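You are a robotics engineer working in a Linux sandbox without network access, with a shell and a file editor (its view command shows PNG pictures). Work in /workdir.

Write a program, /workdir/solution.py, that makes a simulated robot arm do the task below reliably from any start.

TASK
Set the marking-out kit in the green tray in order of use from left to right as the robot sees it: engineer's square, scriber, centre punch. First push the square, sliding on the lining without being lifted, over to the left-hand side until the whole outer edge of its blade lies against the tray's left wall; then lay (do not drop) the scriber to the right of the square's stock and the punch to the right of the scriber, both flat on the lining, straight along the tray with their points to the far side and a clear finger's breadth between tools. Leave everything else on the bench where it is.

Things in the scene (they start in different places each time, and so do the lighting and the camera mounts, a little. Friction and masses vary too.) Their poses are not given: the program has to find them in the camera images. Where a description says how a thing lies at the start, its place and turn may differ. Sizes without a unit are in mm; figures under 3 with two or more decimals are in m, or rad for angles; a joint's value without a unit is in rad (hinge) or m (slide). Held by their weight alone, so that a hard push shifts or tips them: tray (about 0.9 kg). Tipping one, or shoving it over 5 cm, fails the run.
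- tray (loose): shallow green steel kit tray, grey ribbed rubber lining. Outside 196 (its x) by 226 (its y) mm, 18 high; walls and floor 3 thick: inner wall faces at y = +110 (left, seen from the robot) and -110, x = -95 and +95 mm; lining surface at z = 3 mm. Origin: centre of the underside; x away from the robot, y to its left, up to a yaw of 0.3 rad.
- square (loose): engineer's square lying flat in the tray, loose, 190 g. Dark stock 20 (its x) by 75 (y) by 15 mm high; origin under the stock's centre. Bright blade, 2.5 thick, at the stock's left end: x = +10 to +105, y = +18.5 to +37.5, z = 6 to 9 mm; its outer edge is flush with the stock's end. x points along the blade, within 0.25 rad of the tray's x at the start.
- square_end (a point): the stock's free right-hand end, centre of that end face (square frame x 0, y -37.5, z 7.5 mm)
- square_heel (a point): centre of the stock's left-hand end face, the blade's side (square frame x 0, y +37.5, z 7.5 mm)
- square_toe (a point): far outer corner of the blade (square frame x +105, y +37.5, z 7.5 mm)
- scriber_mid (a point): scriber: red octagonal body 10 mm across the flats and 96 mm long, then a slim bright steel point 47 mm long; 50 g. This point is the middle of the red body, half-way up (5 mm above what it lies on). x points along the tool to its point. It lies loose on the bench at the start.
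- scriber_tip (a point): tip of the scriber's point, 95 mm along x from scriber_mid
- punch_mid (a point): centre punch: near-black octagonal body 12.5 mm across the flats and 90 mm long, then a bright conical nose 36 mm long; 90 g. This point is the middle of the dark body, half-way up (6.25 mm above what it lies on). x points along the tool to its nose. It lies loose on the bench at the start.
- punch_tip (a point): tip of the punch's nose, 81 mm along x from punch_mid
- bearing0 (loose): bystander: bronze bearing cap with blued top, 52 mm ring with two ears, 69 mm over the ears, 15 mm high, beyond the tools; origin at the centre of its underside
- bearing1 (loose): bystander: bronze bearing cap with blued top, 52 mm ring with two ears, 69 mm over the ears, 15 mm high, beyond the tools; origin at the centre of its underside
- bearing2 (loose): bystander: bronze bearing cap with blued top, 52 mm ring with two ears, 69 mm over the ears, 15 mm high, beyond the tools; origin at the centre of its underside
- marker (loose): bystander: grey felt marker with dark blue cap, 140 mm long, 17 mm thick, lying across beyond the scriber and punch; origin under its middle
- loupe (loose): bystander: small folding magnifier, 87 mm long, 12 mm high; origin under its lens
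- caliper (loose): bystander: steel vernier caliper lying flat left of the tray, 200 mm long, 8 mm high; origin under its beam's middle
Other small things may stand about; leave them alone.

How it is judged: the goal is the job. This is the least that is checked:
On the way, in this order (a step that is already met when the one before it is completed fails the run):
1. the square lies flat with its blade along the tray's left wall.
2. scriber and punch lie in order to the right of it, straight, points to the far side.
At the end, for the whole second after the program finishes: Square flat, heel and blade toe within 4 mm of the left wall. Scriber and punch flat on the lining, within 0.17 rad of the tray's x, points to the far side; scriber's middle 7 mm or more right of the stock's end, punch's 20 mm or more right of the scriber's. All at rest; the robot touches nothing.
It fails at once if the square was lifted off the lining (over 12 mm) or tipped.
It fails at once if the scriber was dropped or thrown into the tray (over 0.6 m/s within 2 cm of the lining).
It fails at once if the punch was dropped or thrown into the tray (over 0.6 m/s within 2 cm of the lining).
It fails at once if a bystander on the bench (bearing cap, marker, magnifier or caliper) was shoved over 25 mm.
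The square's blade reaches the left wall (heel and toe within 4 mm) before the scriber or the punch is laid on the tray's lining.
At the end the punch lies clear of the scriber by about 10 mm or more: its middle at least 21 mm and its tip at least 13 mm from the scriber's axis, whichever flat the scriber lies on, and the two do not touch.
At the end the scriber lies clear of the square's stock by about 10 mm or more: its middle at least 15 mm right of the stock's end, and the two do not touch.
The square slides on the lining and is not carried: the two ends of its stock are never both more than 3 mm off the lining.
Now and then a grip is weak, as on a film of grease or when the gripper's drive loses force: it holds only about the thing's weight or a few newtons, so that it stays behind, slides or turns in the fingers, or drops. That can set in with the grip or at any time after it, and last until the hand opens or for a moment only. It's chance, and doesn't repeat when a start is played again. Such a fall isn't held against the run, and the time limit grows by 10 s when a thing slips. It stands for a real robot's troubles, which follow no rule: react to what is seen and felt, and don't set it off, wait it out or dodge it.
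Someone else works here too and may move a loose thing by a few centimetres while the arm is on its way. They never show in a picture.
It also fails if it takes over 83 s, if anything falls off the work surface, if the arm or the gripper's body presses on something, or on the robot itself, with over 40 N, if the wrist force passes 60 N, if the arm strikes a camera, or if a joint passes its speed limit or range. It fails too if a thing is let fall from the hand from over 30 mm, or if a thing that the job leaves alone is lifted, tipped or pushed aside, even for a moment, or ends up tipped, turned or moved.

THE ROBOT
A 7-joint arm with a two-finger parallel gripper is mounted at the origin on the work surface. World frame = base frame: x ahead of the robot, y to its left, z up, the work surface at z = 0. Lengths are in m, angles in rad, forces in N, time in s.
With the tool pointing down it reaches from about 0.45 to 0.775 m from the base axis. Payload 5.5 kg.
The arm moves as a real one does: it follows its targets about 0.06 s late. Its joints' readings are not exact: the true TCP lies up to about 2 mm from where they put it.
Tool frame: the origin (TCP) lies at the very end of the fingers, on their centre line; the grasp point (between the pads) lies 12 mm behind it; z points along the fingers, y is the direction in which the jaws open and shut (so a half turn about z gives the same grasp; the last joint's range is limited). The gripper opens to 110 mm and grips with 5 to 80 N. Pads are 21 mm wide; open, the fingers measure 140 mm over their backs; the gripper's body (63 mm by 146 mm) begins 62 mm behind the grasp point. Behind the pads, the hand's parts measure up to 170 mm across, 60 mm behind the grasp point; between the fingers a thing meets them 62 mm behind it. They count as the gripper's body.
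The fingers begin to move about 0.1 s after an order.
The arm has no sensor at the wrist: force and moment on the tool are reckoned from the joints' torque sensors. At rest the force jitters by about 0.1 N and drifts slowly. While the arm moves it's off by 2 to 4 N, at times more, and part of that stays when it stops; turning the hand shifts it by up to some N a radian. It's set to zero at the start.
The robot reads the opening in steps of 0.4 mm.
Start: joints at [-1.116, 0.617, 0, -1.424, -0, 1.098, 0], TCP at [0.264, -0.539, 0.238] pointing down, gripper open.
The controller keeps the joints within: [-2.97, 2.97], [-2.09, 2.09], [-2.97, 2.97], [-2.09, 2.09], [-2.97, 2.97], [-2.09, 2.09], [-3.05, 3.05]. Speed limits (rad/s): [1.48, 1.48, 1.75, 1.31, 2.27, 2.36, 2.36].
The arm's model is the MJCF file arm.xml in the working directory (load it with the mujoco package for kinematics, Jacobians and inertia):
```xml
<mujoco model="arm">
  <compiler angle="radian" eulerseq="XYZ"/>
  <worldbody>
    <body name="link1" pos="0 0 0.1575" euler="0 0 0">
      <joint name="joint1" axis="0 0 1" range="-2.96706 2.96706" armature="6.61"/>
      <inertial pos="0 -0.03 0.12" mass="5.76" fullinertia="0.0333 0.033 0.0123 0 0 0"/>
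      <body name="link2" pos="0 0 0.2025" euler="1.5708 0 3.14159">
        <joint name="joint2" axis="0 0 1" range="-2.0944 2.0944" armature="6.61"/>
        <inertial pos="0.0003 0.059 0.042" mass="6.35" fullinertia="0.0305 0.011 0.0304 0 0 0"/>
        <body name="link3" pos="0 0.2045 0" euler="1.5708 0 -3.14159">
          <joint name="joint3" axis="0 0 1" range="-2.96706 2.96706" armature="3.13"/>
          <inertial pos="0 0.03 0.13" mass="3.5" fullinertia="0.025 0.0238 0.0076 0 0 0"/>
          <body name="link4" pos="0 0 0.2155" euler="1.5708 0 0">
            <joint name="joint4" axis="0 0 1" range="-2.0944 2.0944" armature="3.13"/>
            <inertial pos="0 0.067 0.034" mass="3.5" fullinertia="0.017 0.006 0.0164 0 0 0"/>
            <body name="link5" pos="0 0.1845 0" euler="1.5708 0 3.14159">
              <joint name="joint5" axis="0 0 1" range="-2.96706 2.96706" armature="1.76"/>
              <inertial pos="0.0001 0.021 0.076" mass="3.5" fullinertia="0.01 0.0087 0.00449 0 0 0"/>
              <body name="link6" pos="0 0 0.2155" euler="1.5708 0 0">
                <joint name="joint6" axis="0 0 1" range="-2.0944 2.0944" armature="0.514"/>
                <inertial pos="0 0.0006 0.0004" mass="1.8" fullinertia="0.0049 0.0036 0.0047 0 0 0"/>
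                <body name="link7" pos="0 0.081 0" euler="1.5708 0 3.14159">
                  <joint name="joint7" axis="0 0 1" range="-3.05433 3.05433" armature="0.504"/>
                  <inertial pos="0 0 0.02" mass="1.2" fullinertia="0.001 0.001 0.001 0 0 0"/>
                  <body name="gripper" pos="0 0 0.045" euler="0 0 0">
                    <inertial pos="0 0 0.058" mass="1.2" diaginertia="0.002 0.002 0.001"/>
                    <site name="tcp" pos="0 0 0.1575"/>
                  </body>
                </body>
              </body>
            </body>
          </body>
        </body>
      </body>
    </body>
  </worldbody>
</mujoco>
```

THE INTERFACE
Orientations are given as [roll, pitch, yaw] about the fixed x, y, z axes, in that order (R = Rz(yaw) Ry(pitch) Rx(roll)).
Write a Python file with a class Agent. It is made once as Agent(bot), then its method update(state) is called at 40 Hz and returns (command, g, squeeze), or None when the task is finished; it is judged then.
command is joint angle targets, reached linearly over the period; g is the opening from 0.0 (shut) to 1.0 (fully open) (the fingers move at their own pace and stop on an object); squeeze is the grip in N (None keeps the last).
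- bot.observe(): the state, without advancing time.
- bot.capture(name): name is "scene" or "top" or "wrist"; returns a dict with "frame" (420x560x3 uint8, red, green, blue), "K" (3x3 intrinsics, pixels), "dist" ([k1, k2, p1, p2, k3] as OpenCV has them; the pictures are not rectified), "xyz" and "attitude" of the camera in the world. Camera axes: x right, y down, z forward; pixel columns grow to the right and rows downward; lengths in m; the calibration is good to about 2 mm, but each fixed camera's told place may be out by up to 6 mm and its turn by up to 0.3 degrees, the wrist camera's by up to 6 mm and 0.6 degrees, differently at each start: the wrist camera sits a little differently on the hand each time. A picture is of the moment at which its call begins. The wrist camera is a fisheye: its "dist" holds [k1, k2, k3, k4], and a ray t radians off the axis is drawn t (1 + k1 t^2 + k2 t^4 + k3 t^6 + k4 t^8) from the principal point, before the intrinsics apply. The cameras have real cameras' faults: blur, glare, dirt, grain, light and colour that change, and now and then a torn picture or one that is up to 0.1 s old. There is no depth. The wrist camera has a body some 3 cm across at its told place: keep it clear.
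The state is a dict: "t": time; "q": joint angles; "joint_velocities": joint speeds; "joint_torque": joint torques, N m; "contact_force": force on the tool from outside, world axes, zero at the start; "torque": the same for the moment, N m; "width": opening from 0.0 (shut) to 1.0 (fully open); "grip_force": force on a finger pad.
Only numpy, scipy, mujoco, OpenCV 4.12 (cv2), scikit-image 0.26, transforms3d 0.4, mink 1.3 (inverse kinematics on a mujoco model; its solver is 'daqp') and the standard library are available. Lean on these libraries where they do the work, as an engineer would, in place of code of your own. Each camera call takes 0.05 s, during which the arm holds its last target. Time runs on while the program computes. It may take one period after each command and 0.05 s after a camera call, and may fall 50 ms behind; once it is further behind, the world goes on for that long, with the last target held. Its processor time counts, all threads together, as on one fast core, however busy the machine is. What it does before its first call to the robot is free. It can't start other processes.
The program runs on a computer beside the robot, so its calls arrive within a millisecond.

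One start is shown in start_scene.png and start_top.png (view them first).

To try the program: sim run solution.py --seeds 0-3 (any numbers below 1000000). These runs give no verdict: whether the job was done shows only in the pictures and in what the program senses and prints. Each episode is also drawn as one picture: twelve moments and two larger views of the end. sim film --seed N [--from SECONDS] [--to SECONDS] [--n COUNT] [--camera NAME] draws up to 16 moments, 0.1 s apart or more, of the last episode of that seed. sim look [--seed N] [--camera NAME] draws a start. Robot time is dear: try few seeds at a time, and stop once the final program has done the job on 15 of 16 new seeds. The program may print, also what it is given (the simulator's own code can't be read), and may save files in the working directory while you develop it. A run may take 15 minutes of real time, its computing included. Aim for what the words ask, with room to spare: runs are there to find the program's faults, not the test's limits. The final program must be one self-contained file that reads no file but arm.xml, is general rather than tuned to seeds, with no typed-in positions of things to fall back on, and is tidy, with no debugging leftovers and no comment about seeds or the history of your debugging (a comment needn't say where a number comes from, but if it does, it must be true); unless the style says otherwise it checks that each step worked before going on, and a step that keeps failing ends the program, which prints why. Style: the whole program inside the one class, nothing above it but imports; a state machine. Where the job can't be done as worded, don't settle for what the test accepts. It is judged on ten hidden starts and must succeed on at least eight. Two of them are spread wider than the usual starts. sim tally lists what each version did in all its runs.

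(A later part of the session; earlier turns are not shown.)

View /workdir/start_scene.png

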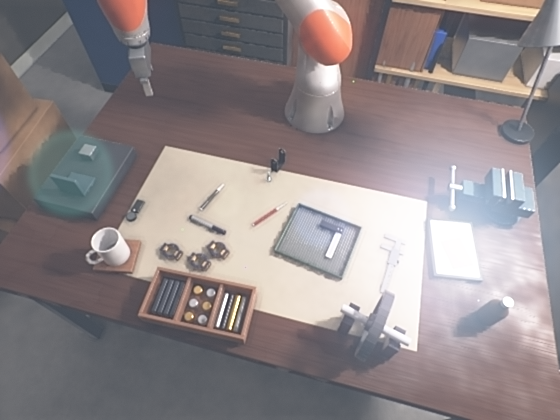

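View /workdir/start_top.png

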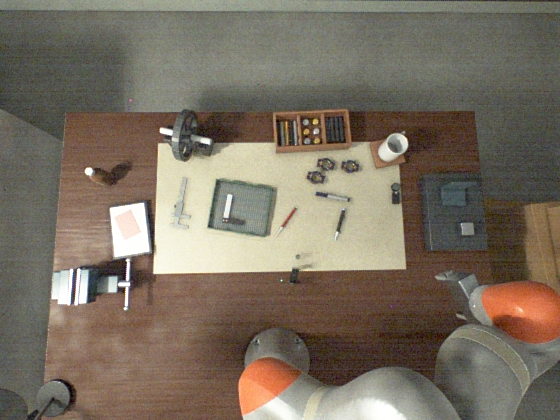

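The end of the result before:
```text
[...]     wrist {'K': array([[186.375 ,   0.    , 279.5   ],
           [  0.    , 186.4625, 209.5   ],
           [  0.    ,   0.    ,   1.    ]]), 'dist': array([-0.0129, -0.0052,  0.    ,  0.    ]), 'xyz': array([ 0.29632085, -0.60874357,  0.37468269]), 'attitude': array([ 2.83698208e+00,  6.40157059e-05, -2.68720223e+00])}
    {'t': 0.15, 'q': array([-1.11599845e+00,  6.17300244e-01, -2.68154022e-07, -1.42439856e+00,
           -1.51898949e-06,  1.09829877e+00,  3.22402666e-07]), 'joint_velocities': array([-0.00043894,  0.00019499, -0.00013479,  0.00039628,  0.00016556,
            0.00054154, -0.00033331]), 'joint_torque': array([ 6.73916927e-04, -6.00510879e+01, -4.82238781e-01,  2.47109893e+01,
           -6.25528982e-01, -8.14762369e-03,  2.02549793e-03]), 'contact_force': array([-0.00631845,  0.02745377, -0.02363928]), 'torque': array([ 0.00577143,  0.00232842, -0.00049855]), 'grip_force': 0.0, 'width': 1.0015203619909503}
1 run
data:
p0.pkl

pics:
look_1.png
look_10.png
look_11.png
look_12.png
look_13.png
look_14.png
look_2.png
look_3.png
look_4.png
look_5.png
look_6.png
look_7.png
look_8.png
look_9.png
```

```bash
cd /workdir; python -c "
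import cv2,numpy as np
ims=[cv2.resize(cv2.imread(f'pics/look_{i}.png')[95:300,130:430],None,fx=2,fy=2,interpolation=cv2.INTER_CUBIC) for i in range(3,15)]
cv2.imwrite('data/m.png',np.vstack([np.hstack(ims[i:i+3]) for i in range(0,12,3)]))"
python -c "
import pickle,numpy as np,mujoco
from transforms3d.euler import euler2mat
o=pickle.load(open('data/p0.pkl','rb'));m=mujoco.MjModel.from_xml_path('arm.xml');d=mujoco.MjData(m);d.qpos[:]=o['state']['q'];mujoco.mj_forward(m,d)
R=d.site_xmat[0].reshape(3,3);p=d.site_xpos[0];print(R.round(3),p);c=o['wrist'];print(R.T@(c['xyz']-p),(R.T@euler2mat(*c['attitude'])).round(4))"
```

View /workdir/data/m.png

```text
[[-0.439  0.898  0.001]
 [ 0.898  0.439 -0.001]
 [-0.002  0.    -1.   ]] [ 0.26357873 -0.53903345  0.23750882]
[-0.0772254  -0.00120835 -0.13705106] [[ 4.000e-04  9.535e-01  3.014e-01]
 [-1.000e+00  4.000e-04  2.000e-04]
 [ 1.000e-04 -3.014e-01  9.535e-01]]
```

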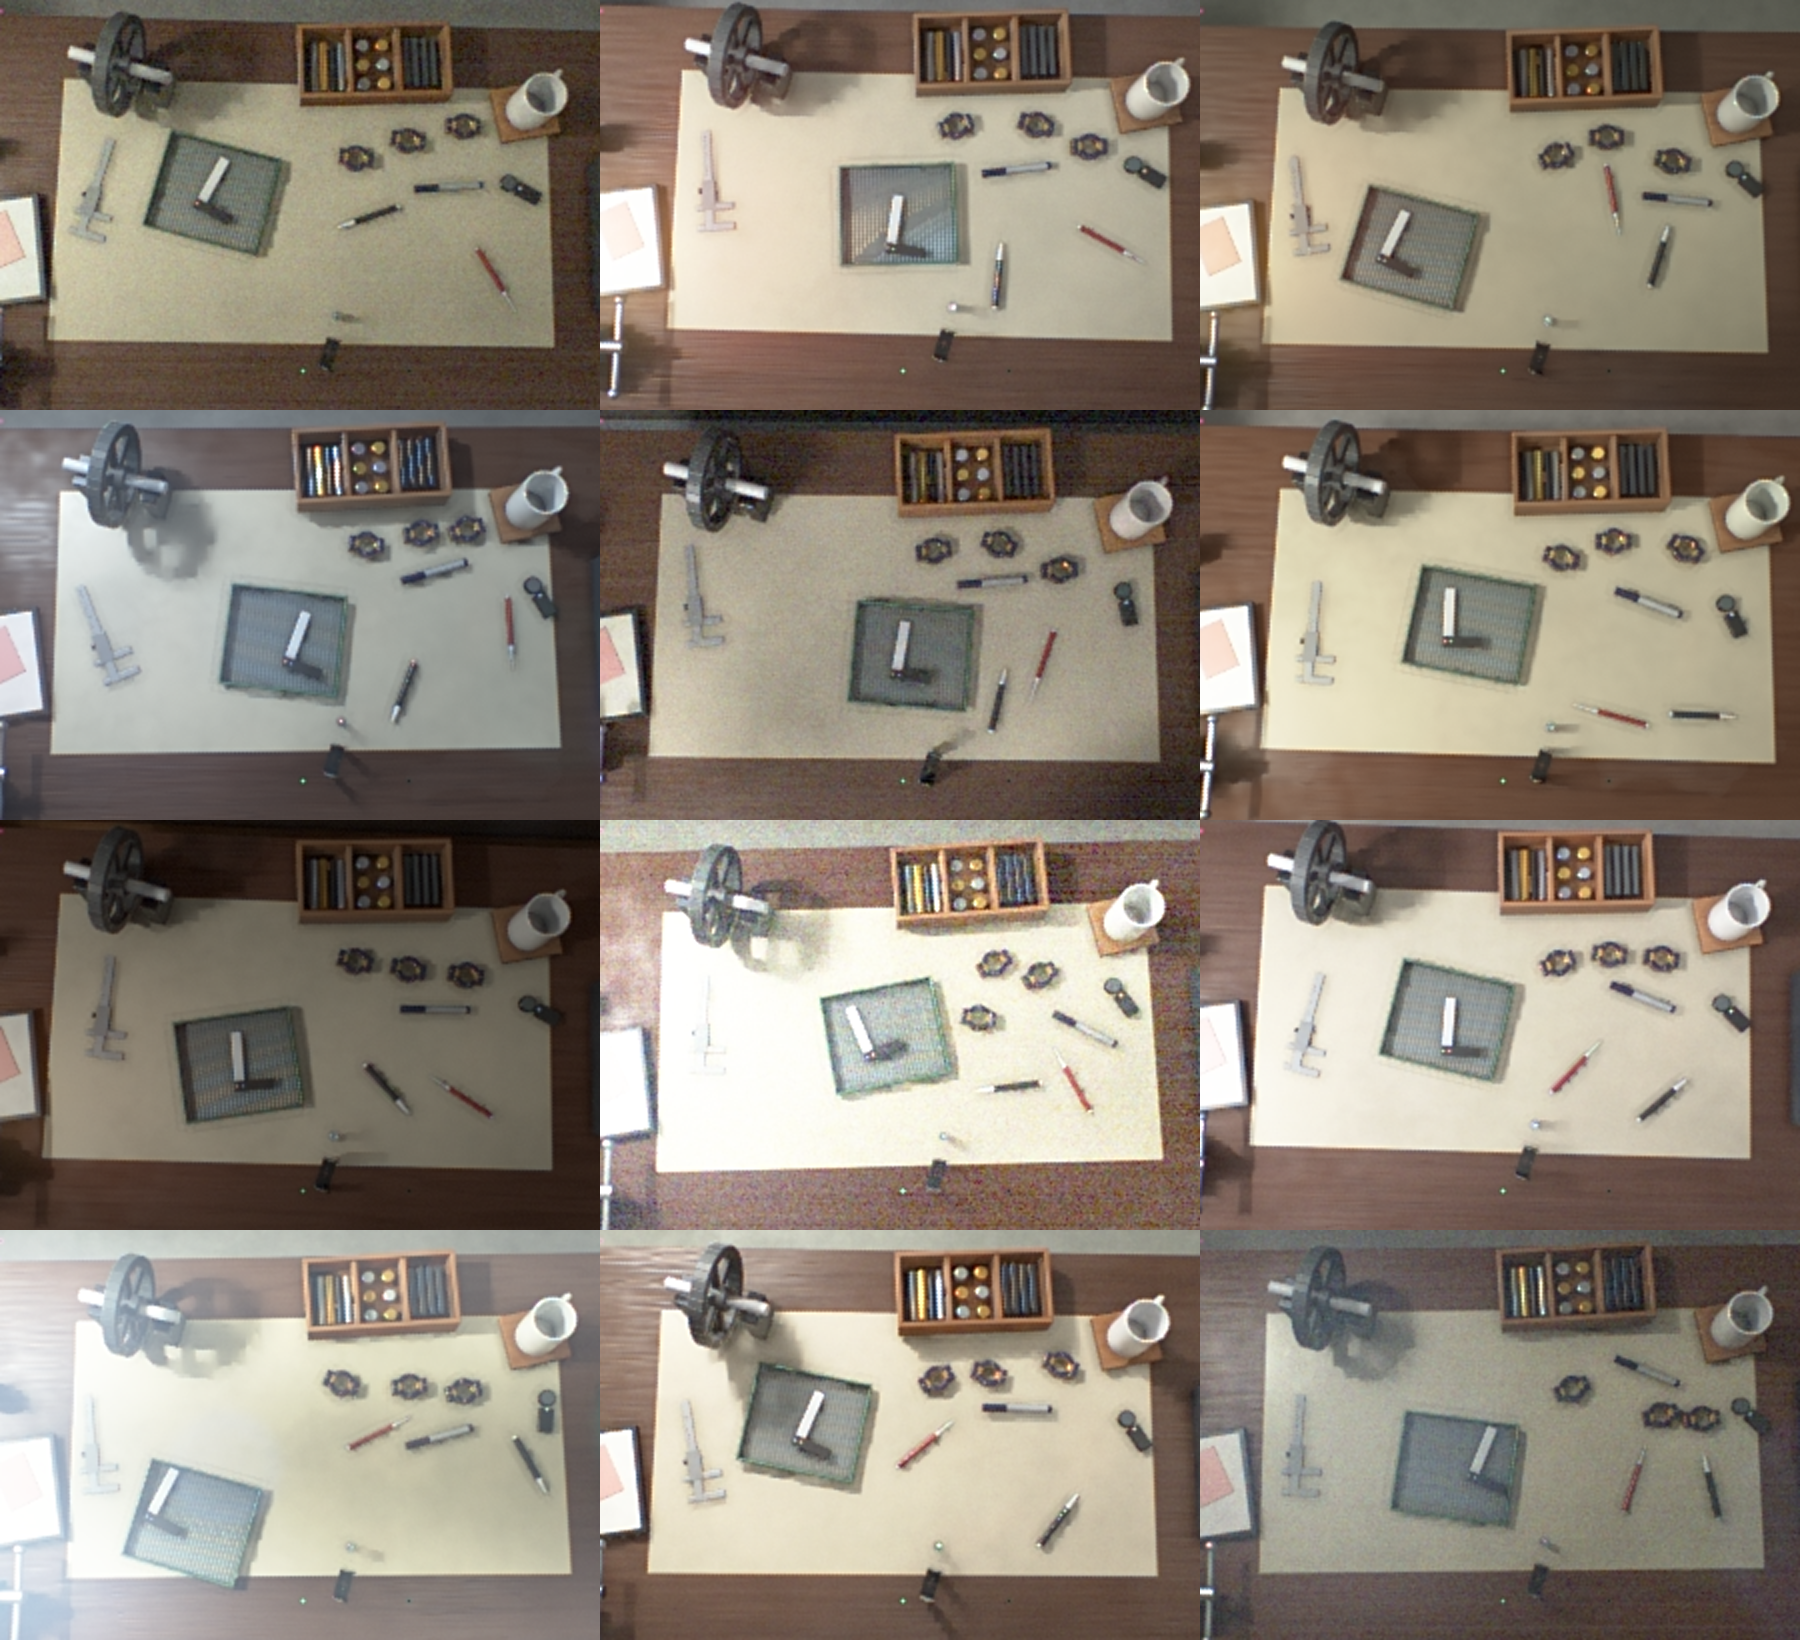

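```bash
cd /workdir; cat > dev/probe1.py <<'E'
import numpy as np, pickle, time, mujoco, mink, os, glob
class Agent:
    def __init__(s, bot):
        s.bot=bot
        s.model=mujoco.MjModel.from_xml_path('arm.xml')
        s.cfg=mink.Configuration(s.model)
        s.task=mink.FrameTask('tcp','site',1.0,0.3,lm_damping=0)
        s.post=mink.PostureTask(s.model,cost=np.array([0,0,1e-2,0,0,0,0]))
        s.post.set_target(np.zeros(7))
        s.lim=[mink.ConfigurationLimit(s.model,min_distance_from_limits=0.05)]
        s.st=bot.observe(); s.cfg.update(s.st['q'])
        T=s.cfg.get_transform_frame_to_world('tcp','site').as_matrix()
        s.pose=np.r_[T[:3,3],np.arctan2(-T[1,0],-T[0,0])]
        s.g=1.0; s.out=[]; s.log=[]
        s.gen=s.run()
    def ik(s,p):
        c,n=np.cos(p[3]),np.sin(p[3])
        R=np.array([[-c,-n,0],[-n,c,0],[0,0,-1.]])
        s.task.set_target(mink.SE3.from_rotation_and_translation(mink.SO3.from_matrix(R),p[:3]))
        for _ in range(2):
            s.cfg.integrate_inplace(mink.solve_ik(s.cfg,[s.task,s.post],1.0,'daqp',1e-6,limits=s.lim),1.0)
    def move(s,p,v=0.3):
        p=np.array(p,float);a=s.pose.copy()
        T=max(1.875*np.linalg.norm(p[:3]-a[:3])/v,1.875*abs(p[3]-a[3])/1.7,0.4);n=int(T*40)+1
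        for i in range(1,n+1):
            u=i/n;s.pose=a+(p-a)*u**3*(10-15*u+6*u*u);s.ik(s.pose);yield
    def wait(s,t):
        for _ in range(int(t*40)):yield
    def snap(s,n,k=3):
        fr=[s.bot.capture(n) for _ in range(k)]
        s.out.append(dict(name=n,shots=fr,q=s.bot.observe()['q'],pose=s.pose.copy(),g=s.g))
    def run(s):
        s.snap('top');s.snap('scene')
        for p,g in [((.55,-.25,.16,-.4),1),((.55,-.2,.08,0),.45),((.55,.1,.16,0),0),((.55,.1,.08,0),0),((.58,.1,.08,1.5),0),((.58,.1,.08,-1.5),.45),((.5,0,.14,-2.8),1)]:
            s.g=g
            yield from s.move(p,.4); yield from s.wait(.4); s.snap('wrist')
        s.snap('scene')
        pickle.dump((s.out,s.log),open('data/p1_%d.pkl'%len(glob.glob('data/p1_*')),'wb'))
    def update(s,st):
        s.st=st; s.log.append((st,s.pose.copy(),s.cfg.q.copy()))
        try: next(s.gen)
        except StopIteration: return None
        return s.cfg.q.copy(),s.g,20
E
sim run dev/probe1.py --seeds 0; ls data
python -c "
import pickle,cv2,numpy as np
o,l=pickle.load(open('data/p1_0.pkl','rb'))
ims=[x['shots'][0]['frame'][...,::-1] for x in o[1:]]
cv2.imwrite('data/m.png',np.vstack([np.hstack(ims[i:i+3]) for i in range(0,9,3)]))"
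```

View /workdir/data/m.png

```text
seed 0: ran (16.4 s, 0.05 s of it while the program computed)
  peaks (forces smoothed over 0.04 s; joint_speed as a share of its limit): {'wrist_N': 5.88, 'joint_speed': 0.72}
seed 0 drawn, picture: /workdir/pics/film_2_0.png
1 run
m.png
p0.pkl
p1_0.pkl
```

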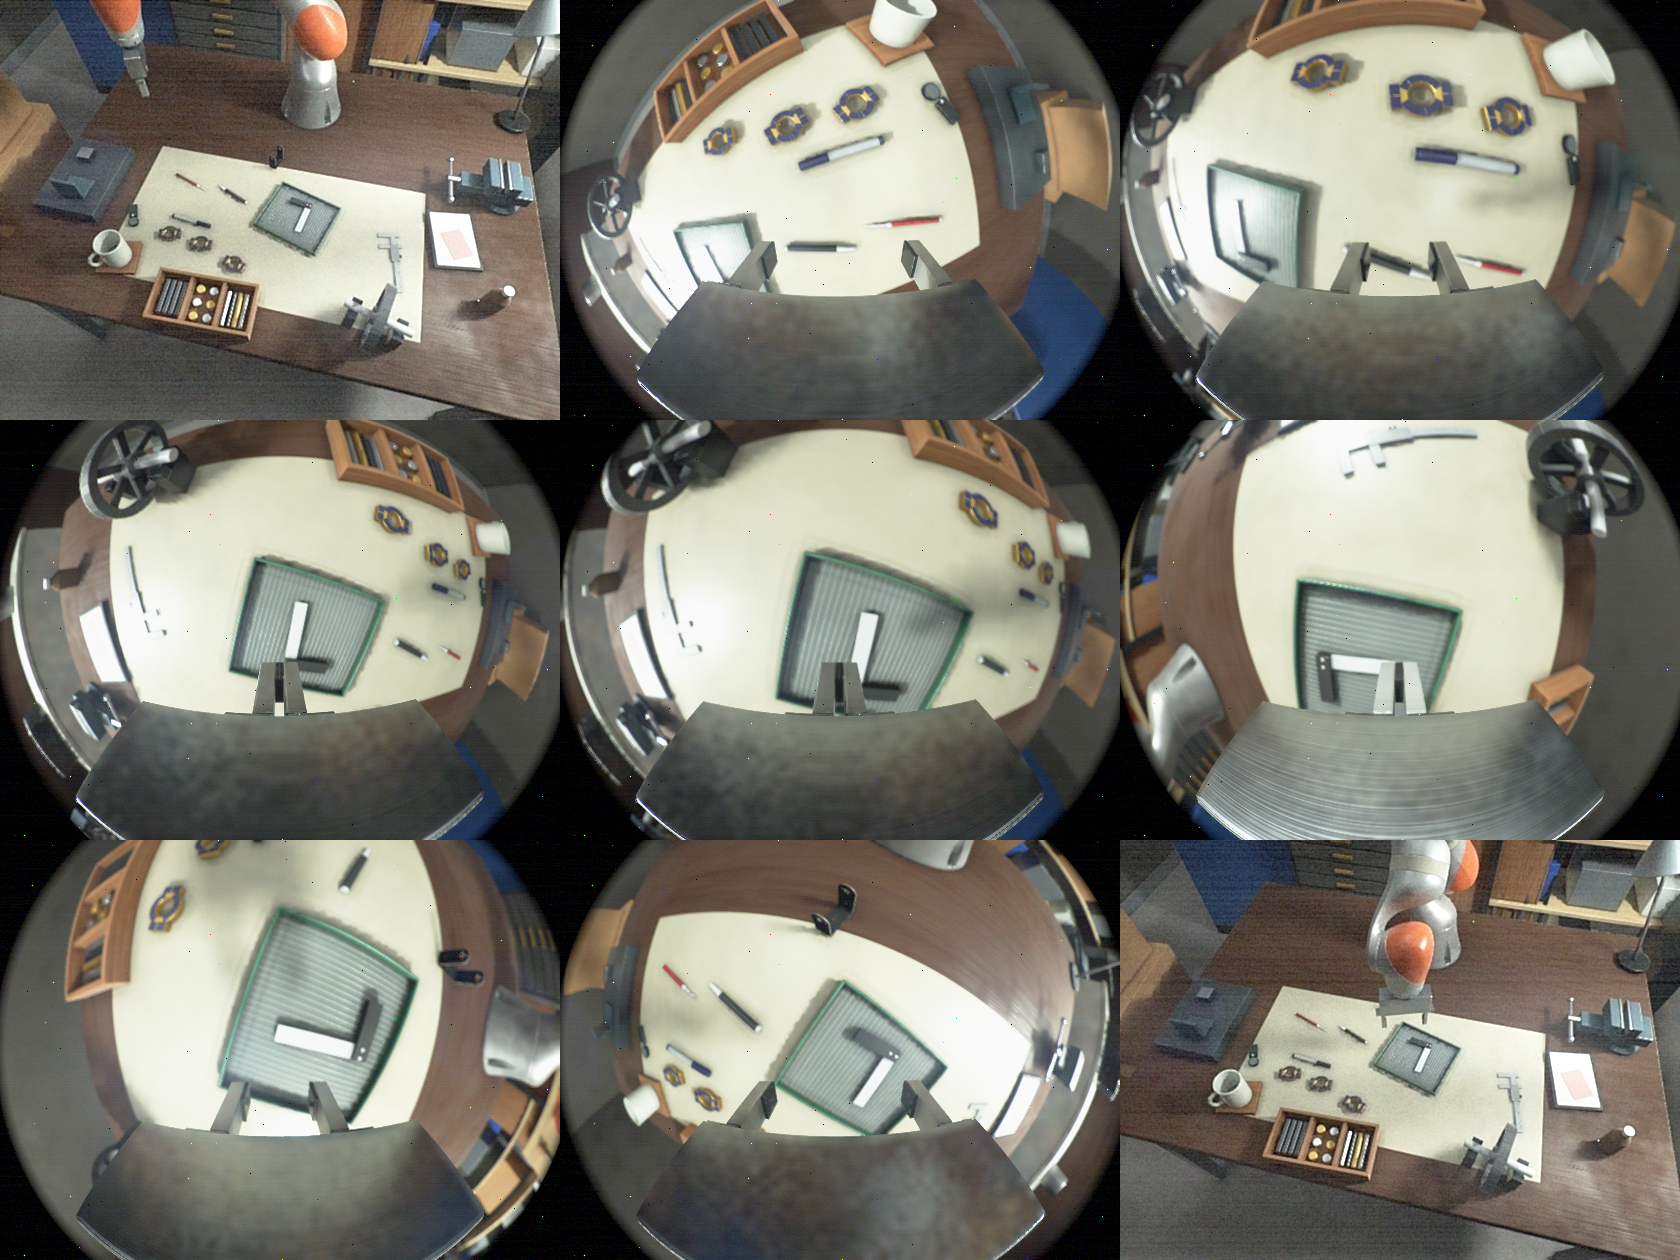

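```bash
cd /workdir; cat > dev/a1.py <<'E'
import pickle,cv2,numpy as np,mujoco
from transforms3d.euler import euler2mat
np.set_printoptions(precision=4,suppress=True,linewidth=200)
o,l=pickle.load(open('data/p1_0.pkl','rb'))
m=mujoco.MjModel.from_xml_path('arm.xml');d=mujoco.MjData(m)
def fk(q):
    d.qpos[:]=q;mujoco.mj_kinematics(m,d);return d.site_xmat[0].reshape(3,3).copy(),d.site_xpos[0].copy()
def proj(c,P):
    X=(P-c['xyz'])@euler2mat(*c['attitude']);r=np.hypot(X[...,0],X[...,1]);t=np.arctan2(r,X[...,2]);k=c['dist']
    s=t*(1+k[0]*t**2+k[1]*t**4)/r;K=c['K'];return np.stack([K[0,0]*s*X[...,0]+K[0,2],K[1,1]*s*X[...,1]+K[1,2]],-1).astype('f4')
ims=[]
for x in o:
    if x['name']!='wrist':continue
    c=x['shots'][0];R,p=fk(x['q']);print(R.T@(c['xyz']-p),(R.T@euler2mat(*c['attitude']))[0],p-x['pose'][:3])
    cx,cy=(.55,.04) if x['pose'][1]>-.1 else (.52,-.27)
    a=np.arange(600)*.00055-.165;X,Y=np.meshgrid(cx-a,cy-a,indexing='ij');P=np.stack([X,Y,X*0+(.018 if cy>0 else .005)],-1)
    f=np.median([s['frame'] for s in x['shots']],0).astype('u1')
    ims.append(cv2.remap(f,proj(c,P),None,cv2.INTER_CUBIC)[...,::-1])
ims.pop(1)
cv2.imwrite('data/m.png',np.vstack([np.hstack(ims[i:i+3]) for i in range(0,6,3)]))
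for st,pose,q in l[::8]:
    print('%.2f'%st['t'],pose,(fk(st['q'])[1]-pose[:3])*1000,st['contact_force'].round(2),round(st['width'],3))
cv2.imwrite('data/m2.png',np.hstack([cv2.resize(o[i]['shots'][0]['frame'][200:320,180:380,::-1],None,fx=4,fy=4,interpolation=cv2.INTER_CUBIC) for i in (3,6)]))
E
python dev/a1.py
```

View /workdir/data/m.png

View /workdir/data/m2.png

```text
[-0.0772 -0.0012 -0.1371] [0.0004 0.9535 0.3014] [-0.  0.  0.]
[-0.0772 -0.0012 -0.1371] [0.0004 0.9535 0.3014] [0. 0. 0.]
[-0.0772 -0.0012 -0.1371] [0.0004 0.9535 0.3014] [0. 0. 0.]
[-0.0772 -0.0012 -0.137 ] [0.0004 0.9535 0.3014] [0. 0. 0.]
[-0.0772 -0.0012 -0.1371] [0.0004 0.9535 0.3014] [ 0. -0. -0.]
[-0.0772 -0.0012 -0.1371] [0.0004 0.9535 0.3014] [-0.  0. -0.]
[-0.0772 -0.0012 -0.1371] [0.0004 0.9535 0.3014] [-0. -0. -0.]
0.00 [ 0.2636 -0.539   0.2375 -1.116 ] [0. 0. 0.] [0. 0. 0.] 1.002
0.50 [ 0.2662 -0.5364  0.2368 -1.1094] [-1.415  -1.4202  0.3635] [-0.85 -1.3  -0.83] 1.002
0.70 [ 0.2813 -0.5211  0.2327 -1.0717] [-5.049  -5.0716  1.3302] [-2.46 -0.69 -1.09] 1.002
0.90 [ 0.3132 -0.4889  0.2241 -0.9918] [-8.9176 -9.0186  2.3915] [-1.55  0.05 -1.17] 1.002
1.10 [ 0.3596 -0.4421  0.2115 -0.8759] [-11.7186 -11.8964   3.1817] [-2.09 -0.13 -0.98] 1.002
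1.30 [ 0.4137 -0.3876  0.1969 -0.7408] [-12.6802 -12.9013   3.4815] [-3.31  0.41 -0.03] 1.002
1.50 [ 0.4666 -0.3342  0.1826 -0.6085] [-11.6069 -11.7155   3.107 ] [-2.28  2.38 -1.19] 1.002
1.70 [ 0.5099 -0.2905  0.1709 -0.5004] [-8.6897 -8.7144  2.3685] [-3.67  0.13 -0.83] 1.002
1.90 [ 0.5376 -0.2625  0.1634 -0.4311] [-4.7993 -4.7272  1.3045] [-1.67  0.3  -1.44] 1.002
2.10 [ 0.5488 -0.2512  0.1603 -0.4029] [-1.2769 -1.1642  0.3185] [-3.63  0.73 -2.55] 1.002
2.30 [ 0.55 -0.25  0.16 -0.4 ] [ 0.0422  0.0831 -0.0256] [-4.67  1.   -2.21] 1.002
2.50 [ 0.55 -0.25  0.16 -0.4 ] [ 0.0005  0.0001 -0.0006] [-4.55  0.76 -2.36] 1.002
2.85 [ 0.55   -0.2494  0.1591 -0.3954] [ 0.0371 -0.5571  0.8599] [-4.54  0.04 -1.65] 1.002
3.05 [ 0.55   -0.2198  0.1117 -0.1587] [  0.3785 -10.1659  15.7295] [-1.27 -2.02 -0.35] 0.59
3.25 [ 0.55 -0.2   0.08  0.  ] [-0.4171  0.1042  0.503 ] [-4.22  1.24 -3.5 ] 0.453
3.45 [ 0.55 -0.2   0.08  0.  ] [-0.0079  0.0294 -0.039 ] [-5.51 -1.12  0.44] 0.449
3.65 [ 0.55 -0.2   0.08  0.  ] [0.0011 0.0014 0.0002] [-5.7  -0.8   0.46] 0.449
4.00 [ 0.55   -0.194   0.0816  0.    ] [-0.0732 -3.191  -0.8453] [-6.08 -1.42 -0.06] 0.216
4.20 [ 0.55   -0.1619  0.0902  0.    ] [ -0.1036 -10.3684  -2.7536] [-4.68 -2.28 -1.03] 0.003
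4.40 [ 0.55   -0.1012  0.1063  0.    ] [ -0.0343 -16.117   -4.2771] [-5.04 -2.72 -2.26] 0.003
4.60 [ 0.55   -0.0263  0.1263  0.    ] [  0.0368 -17.5291  -4.6529] [-5.08 -1.07 -0.34] 0.003
4.80 [0.55   0.042  0.1445 0.    ] [  0.055  -13.9719  -3.717 ] [-5.55  0.65 -0.82] 0.003
5.00 [0.55   0.0856 0.1562 0.    ] [ 0.0333 -7.0975 -1.9101] [-5.72  0.29 -1.24] 0.003
5.20 [0.55   0.0996 0.1599 0.    ] [ 0.0163 -0.8671 -0.2587] [-6.13 -1.22  0.46] 0.003
5.40 [0.55 0.1  0.16 0.  ] [-0.0005  0.0402  0.0059] [-5.47 -2.06  0.02] 0.003
5.60 [0.55 0.1  0.16 0.  ] [0.0006 0.0004 0.0001] [-5.47 -2.26  0.07] 0.003
5.95 [0.55   0.1    0.1476 0.    ] [0.3279 0.0503 8.3361] [-4.65 -2.2   4.75] 0.003
6.15 [0.55   0.1    0.0871 0.    ] [ 0.0513  0.0137 11.4962] [-2.98  0.2  -3.76] 0.003
6.35 [0.55 0.1  0.08 0.  ] [-0.232  -0.0378 -0.3834] [-3.97 -0.54 -1.16] 0.003
6.55 [0.55 0.1  0.08 0.  ] [-0.0018 -0.0003 -0.0056] [-4.15 -0.86 -1.  ] 0.003
6.90 [0.5501 0.1    0.08   0.0029] [-0.0495 -0.0026  0.0003] [-4.27 -0.79 -0.51] 0.003
7.10 [0.5513 0.1    0.08   0.0647] [-0.4685 -0.0122  0.0019] [-5.8  -0.24 -0.59] 0.003
7.30 [0.5548 0.1    0.08   0.2417] [-1.0292  0.0009  0.002 ] [-4.71 -3.6  -1.54] 0.003
7.50 [0.5605 0.1    0.08   0.5232] [-1.4369  0.0014  0.0034] [-4.39 -1.35  0.29] 0.003
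7.70 [0.5671 0.1    0.08   0.8546] [-1.5413  0.0013  0.002 ] [-5.01 -3.17 -1.55] 0.003
7.90 [0.5733 0.1    0.08   1.1627] [-1.3026 -0.0004  0.0002] [-4.45 -4.45 -0.48] 0.003
8.10 [0.5777 0.1    0.08   1.3831] [-0.8105 -0.0016 -0.0025] [-3.6  -4.67 -0.83] 0.003
8.30 [0.5797 0.1    0.08   1.4855] [-0.2641 -0.0019 -0.0022] [-5.21 -6.6   0.45] 0.003
8.50 [0.58 0.1  0.08 1.5 ] [ 0.0058 -0.0019 -0.002 ] [-4.92 -6.85  0.47] 0.003
8.70 [0.58 0.1  0.08 1.5 ] [-0.0004  0.0009 -0.0005] [-4.97 -6.86  0.42] 0.003
9.05 [0.58 0.1  0.08 1.5 ] [0.0008 0.0006 0.0001] [-5.02 -6.96  0.34] 0.003
9.25 [0.58   0.1    0.08   1.4916] [-0.0002 -0.      0.0002] [-5.11 -6.94  0.87] 0.322
9.45 [0.58   0.1    0.08   1.4487] [-0.0006 -0.0004 -0.0012] [-5.18 -6.56 -0.31] 0.449
9.65 [0.58   0.1    0.08   1.3527] [-0.001   0.0011 -0.0009] [-5.46 -7.78 -0.24] 0.449
9.85 [0.58   0.1    0.08   1.1954] [ 0.0001 -0.0007  0.0003] [-4.   -5.79  0.58] 0.449
10.05 [0.58   0.1    0.08   0.9774] [-0.0004  0.0018 -0.0006] [-6.34 -3.31 -0.51] 0.449
10.25 [0.58   0.1    0.08   0.7067] [0.0022 0.0003 0.0007] [-5.35 -4.31 -0.82] 0.449
10.45 [0.58   0.1    0.08   0.3964] [0.0018 0.003  0.0008] [-5.66 -1.12 -1.41] 0.449
10.65 [0.58   0.1    0.08   0.0634] [0.0012 0.0006 0.0014] [-4.41 -2.33 -0.19] 0.449
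10.85 [ 0.58    0.1     0.08   -0.2732] [-0.0007  0.0027 -0.0002] [-4.74  0.58  0.3 ] 0.449
11.05 [ 0.58    0.1     0.08   -0.5941] [0.0016 0.0018 0.0014] [-3.12 -0.13 -0.81] 0.449
11.25 [ 0.58    0.1     0.08   -0.8815] [ 0.0004 -0.0001 -0.    ] [-3.51  0.19 -0.93] 0.449
11.45 [ 0.58    0.1     0.08   -1.1205] [ 0.0007 -0.0008  0.0001] [-0.82  0.4  -1.39] 0.449
11.65 [ 0.58   0.1    0.08  -1.301] [ 0.     -0.0008 -0.0012] [-0.57  0.36  0.09] 0.449
11.85 [ 0.58    0.1     0.08   -1.4196] [ 0.0001 -0.0006 -0.0005] [ 0.88 -0.33 -1.71] 0.449
12.05 [ 0.58    0.1     0.08   -1.4808] [ 0.0013 -0.0016  0.0002] [ 0.89 -0.59 -2.  ] 0.449
12.25 [ 0.58    0.1     0.08   -1.4992] [ 0.      0.0004 -0.0001] [ 0.8   0.22 -1.35] 0.449
12.45 [ 0.58  0.1   0.08 -1.5 ] [ 0.0013 -0.0004  0.0012] [ 0.36  0.48 -1.17] 0.449
12.65 [ 0.58  0.1   0.08 -1.5 ] [0.0021 0.0004 0.0013] [ 0.48  0.5  -1.15] 0.449
13.00 [ 0.5798  0.0997  0.0802 -1.5038] [ 0.1911  0.2374 -0.1387] [ 1.    0.84 -1.05] 0.449
13.20 [ 0.5749  0.0937  0.0838 -1.5824] [ 1.765   2.3257 -1.3931] [ 1.45  0.17 -0.8 ] 0.95
13.40 [ 0.5618  0.0773  0.0936 -1.7954] [ 3.6747  4.7086 -2.8236] [-0.56  0.99 -1.12] 0.998
13.60 [ 0.5426  0.0532  0.1081 -2.108 ] [ 4.7177  5.9374 -3.5601] [ 2.91 -1.79 -0.18] 1.002
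13.80 [ 0.5226  0.0282  0.1231 -2.433 ] [ 4.3788  5.4329 -3.262 ] [ 3.11 -2.87  0.37] 1.002
14.00 [ 0.5076  0.0095  0.1343 -2.677 ] [ 2.8126  3.4305 -2.0669] [ 3.65 -3.15 -0.44] 1.002
14.20 [ 0.5008  0.0009  0.1394 -2.7877] [ 0.8771  0.987  -0.6   ] [ 1.41 -5.19 -0.45] 1.002
14.40 [ 0.5   0.    0.14 -2.8 ] [-0.0023 -0.0492  0.0313] [ 1.89 -4.69 -0.67] 1.002
14.60 [ 0.5   0.    0.14 -2.8 ] [ 0.0007 -0.      0.001 ] [ 1.86 -4.68 -0.68] 1.002
```

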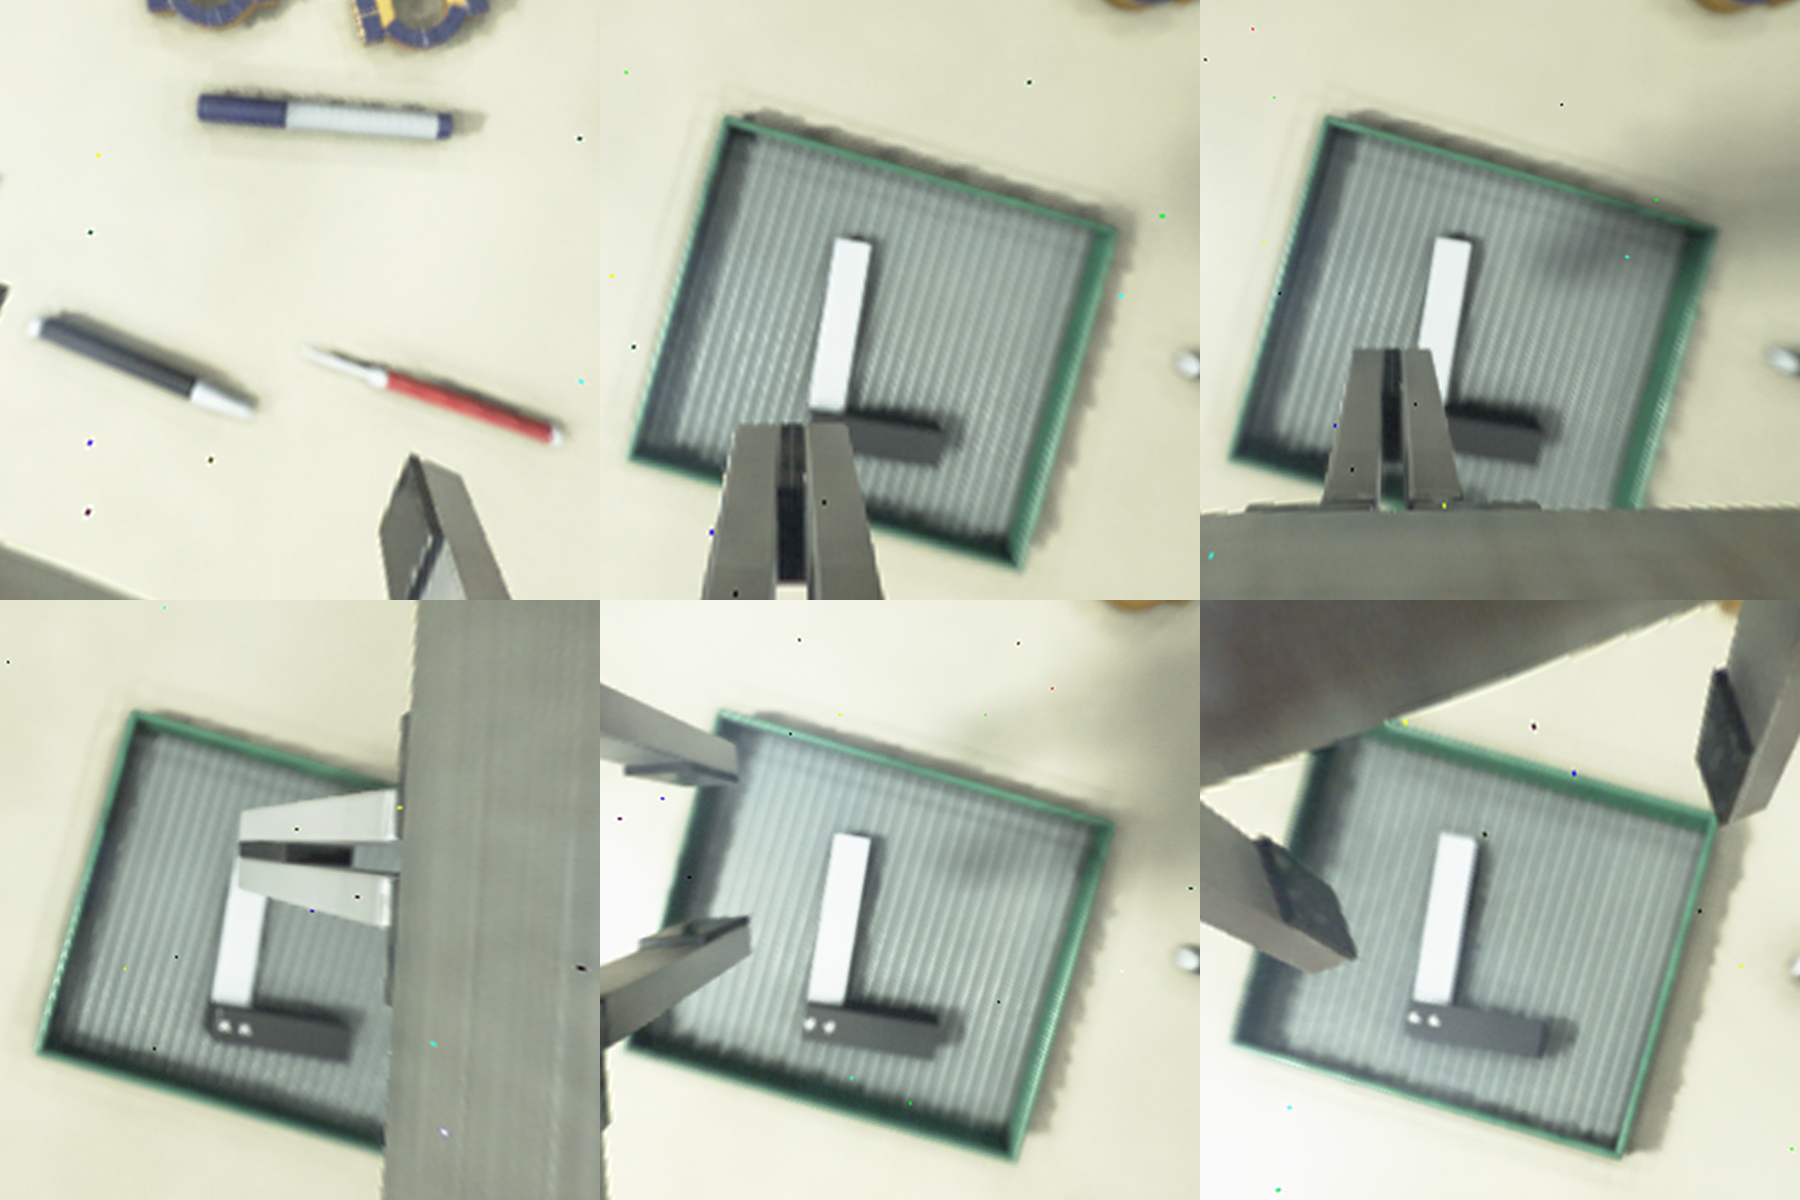

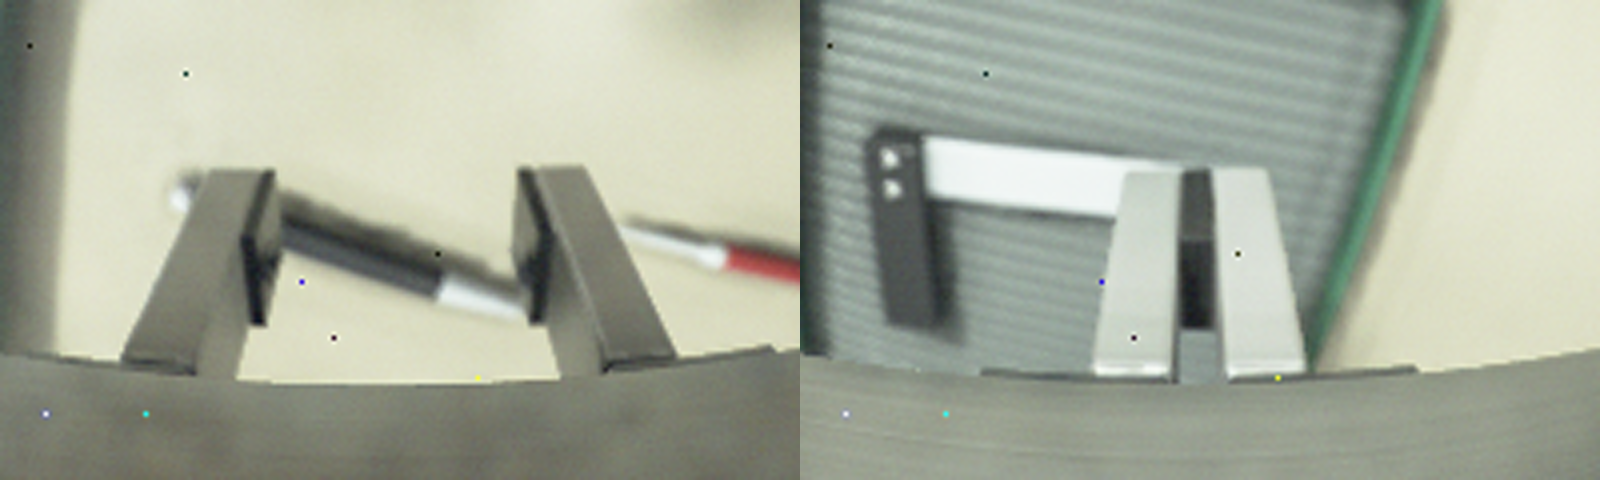

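```bash
cd /workdir; python - <<'E'
s=open('dev/probe1.py').read()
a=s.index("        for p,g in");b=s.index("        s.snap('scene')\n        pickle")
s=s[:a]+'''        for p,g in [((.5,-.25,.12,-.4),1),((.47,-.12,.14,-2.2),1),((.5,.05,.14,-2.2),1),((.5,.15,.12,0),1),((.44,.04,.12,0),0)]:
            s.g=g
            yield from s.move(p,.35); yield from s.wait(.3); s.snap('wrist')
        yield from s.move((.44,.04,.01,0),.15); yield from s.wait(.3)
        f0=s.st['contact_force'][2]
        while s.pose[2]>-.004 and s.st['contact_force'][2]-f0<8:
            s.pose[2]-=.0002;s.ik(s.pose);yield
            print('%.4f %.2f'%(s.pose[2],s.st['contact_force'][2]-f0),end='; ')
        for i in range(12):
            yield
            print('%.2f'%(s.st['contact_force'][2]-f0),end=' ')
        yield from s.move((.44,.04,.1,0),.15)
'''+s[b:]
open('dev/probe2.py','w').write(s)
E
sim run dev/probe2.py --seeds 9; python -c "
import pickle,cv2,numpy as np
o,l=pickle.load(open('data/p1_1.pkl','rb'))
ims=[x['shots'][0]['frame'][...,::-1] for x in o[1:]]
cv2.imwrite('data/m.png',np.vstack([np.hstack(ims[i:i+3]) for i in range(0,6,3)]))"
```

View /workdir/data/m.png

```text
seed 9: ran (16.82 s)
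  peaks (forces smoothed over 0.04 s; joint_speed as a share of its limit): {'wrist_N': 32.71, 'joint_speed': 0.8}; upsets: ['scriber was moved 22 mm at 1.5 s']
  printed:
    0.0098 0.33; 0.0096 0.22; 0.0094 0.50; 0.0092 0.46; 0.0090 0.27; 0.0088 0.04; 0.0086 0.54; 0.0084 0.16; 0.0082 0.25; 0.0080 0.55; 0.0078 0.69; 0.0076 1.08; 0.0074 0.75; 0.0072 0.69; 0.0070 0.68; 0.0068 0.73; 0.0066 0.80; 0.0064 0.35; 0.0062 0.83; 0.0060 1.17; 0.0058 1.25; 0.0056 1.70; 0.0054 1.31; 0.0052 0.92; 0.0050 0.89; 0.0048 1.09; 0.0046 1.05; 0.0044 1.02; 0.0042 0.92; 0.0040 0.81; 0.0038 0.72; 0.0036 0.63; 0.0034 0.46; 0.0032 -0.07; 0.0030 -0.11; 0.0028 0.08; 0.0026 0.19; 0.0024 0.23; 0.0022 0.31; 0.0020 0.34; 0.0018 0.22; 0.0016 -0.08; 0.0014 0.01; 0.0012 -0.02; 0.0010 -0.00; 0.0008 0.13; 0.0006 -0.64; 0.0004 -0.44; 0.0002 -0.56; -0.0000 -0.57; -0.0002 -0.85; -0.0004 -0.54; -0.0006 -0.89; -0.0008 -0.90; -0.0010 -0.87; -0.0012 22.94; 37.98 36.36 32.98 31.15 30.29 29.96 29.70 29.70 29.61 29.58 29.62 29.64 
seed 9 drawn, picture: /workdir/pics/film_3_9.png
1 run
```

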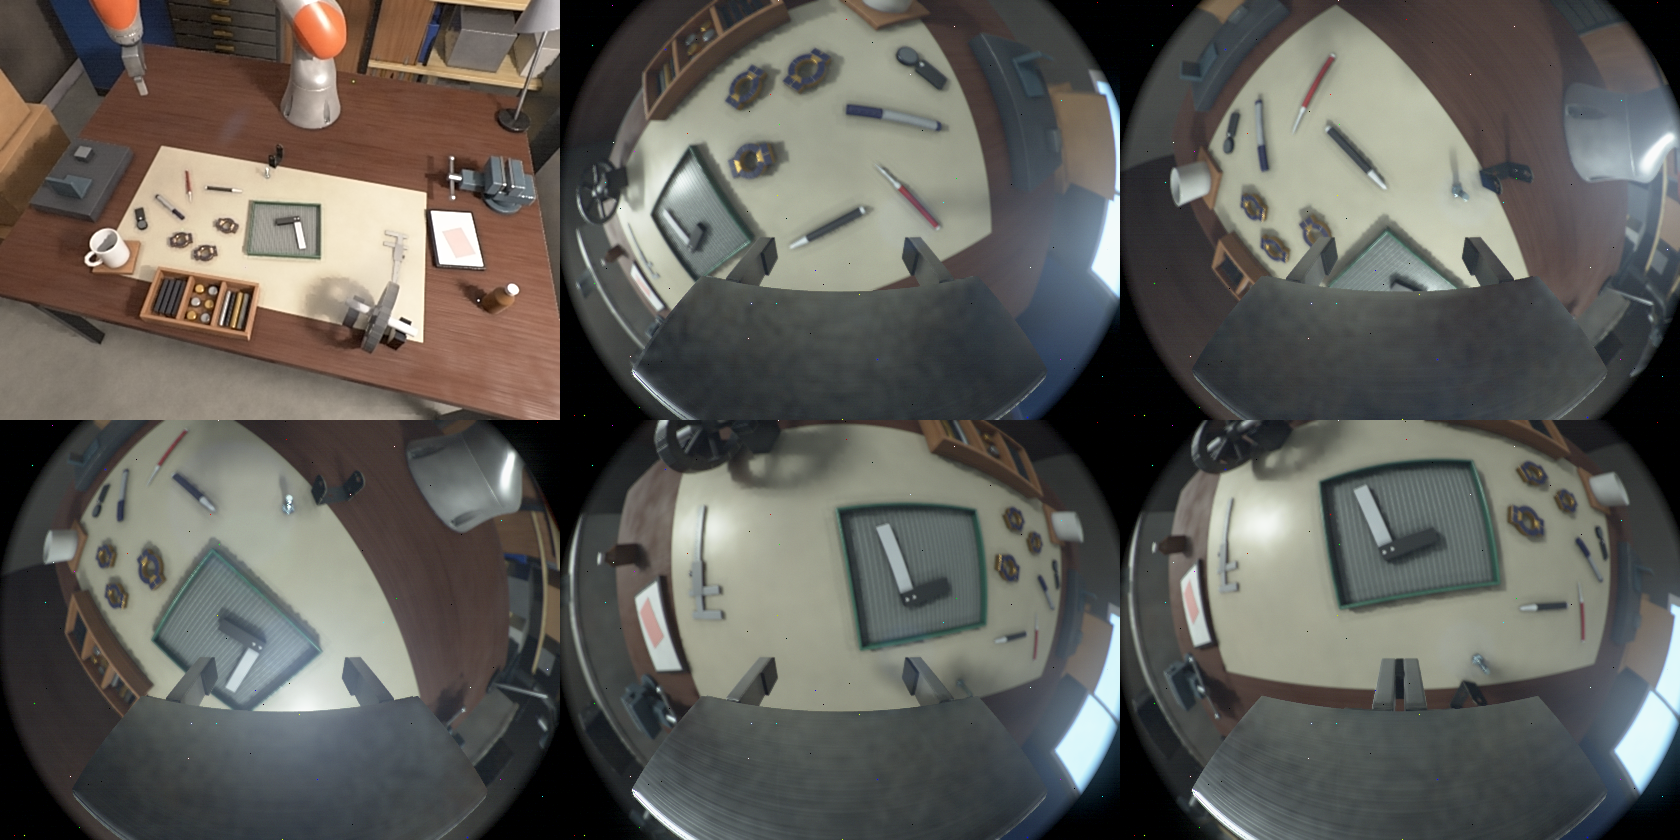

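```bash
cd /workdir; cat > dev/a2.py <<'E'
exec(open('dev/a1.py').read().split('ims=[]')[0].replace('p1_0','p1_1'))
ims=[]
for i in (3,4,6):
    c=o[i]['shots'][0];f=np.median([s['frame'] for s in o[i]['shots']],0).astype('u1')[...,::-1]
    u=proj(c,np.array([.39,-.07,.02])).astype(int);x0,y0=max(0,u[0]-70),max(0,u[1]-60)
    print(x0,y0)
    ims.append(cv2.resize(f[y0:y0+120,x0:x0+140],None,fx=4,fy=4,interpolation=cv2.INTER_CUBIC))
cv2.imwrite('data/m.png',np.hstack(ims))
E
python dev/a2.py
```

View /workdir/data/m.png

```text
271 142
221 34
281 182
```

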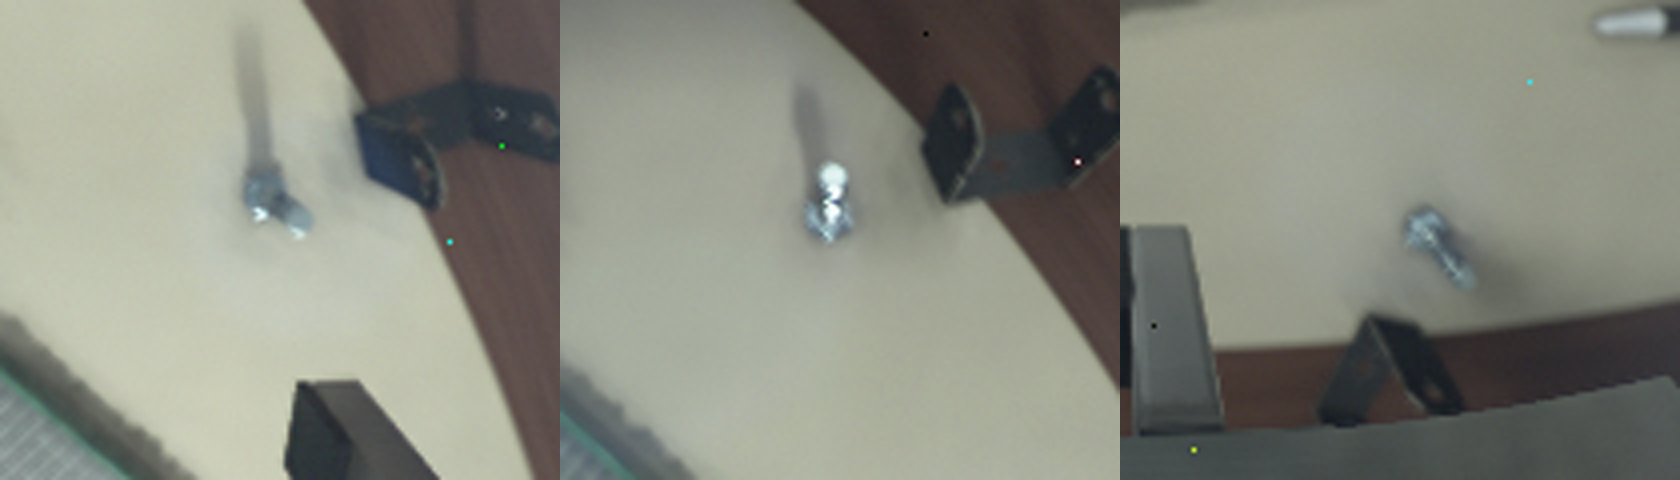

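```bash
cd /workdir; cat > dev/a3.py <<'E'
exec(open('dev/a1.py').read().split('ims=[]')[0].replace('p1_0','p1_1'))
from scipy.optimize import least_squares
off={3:(271,142,0),4:(221,34,560),6:(281,182,1120)}
def tri(obs):
    def r(P): return np.concatenate([proj(o[i]['shots'][0],P).astype(float)-np.array([off[i][0]+(u-off[i][2])/4-.4,off[i][1]+v/4-.4]) for i,(u,v) in obs.items()])
    x=least_squares(r,[.4,-.07,.02],diff_step=1e-2);print(x.x,x.fun)
tri({3:(298,220),4:(833,175),6:(1463,278)})
tri({3:(264,187),4:(829,218),6:(1424,226)})
tri({3:(436,175),4:(974,115),6:(1450,408)})
E
python dev/a3.py
```

```text
[ 0.3856 -0.0858  0.0444] [-0.497  -0.1784 -0.354   0.5717 -0.1449  1.0693]
[ 0.3841 -0.0869 -0.001 ] [-1.04    0.1529 -0.3432 -0.1516 -0.8003  1.1833]
[ 0.3415 -0.0784  0.0648] [-0.7183  0.3621 -1.7545 -1.6046 -2.7994  1.4331]
```

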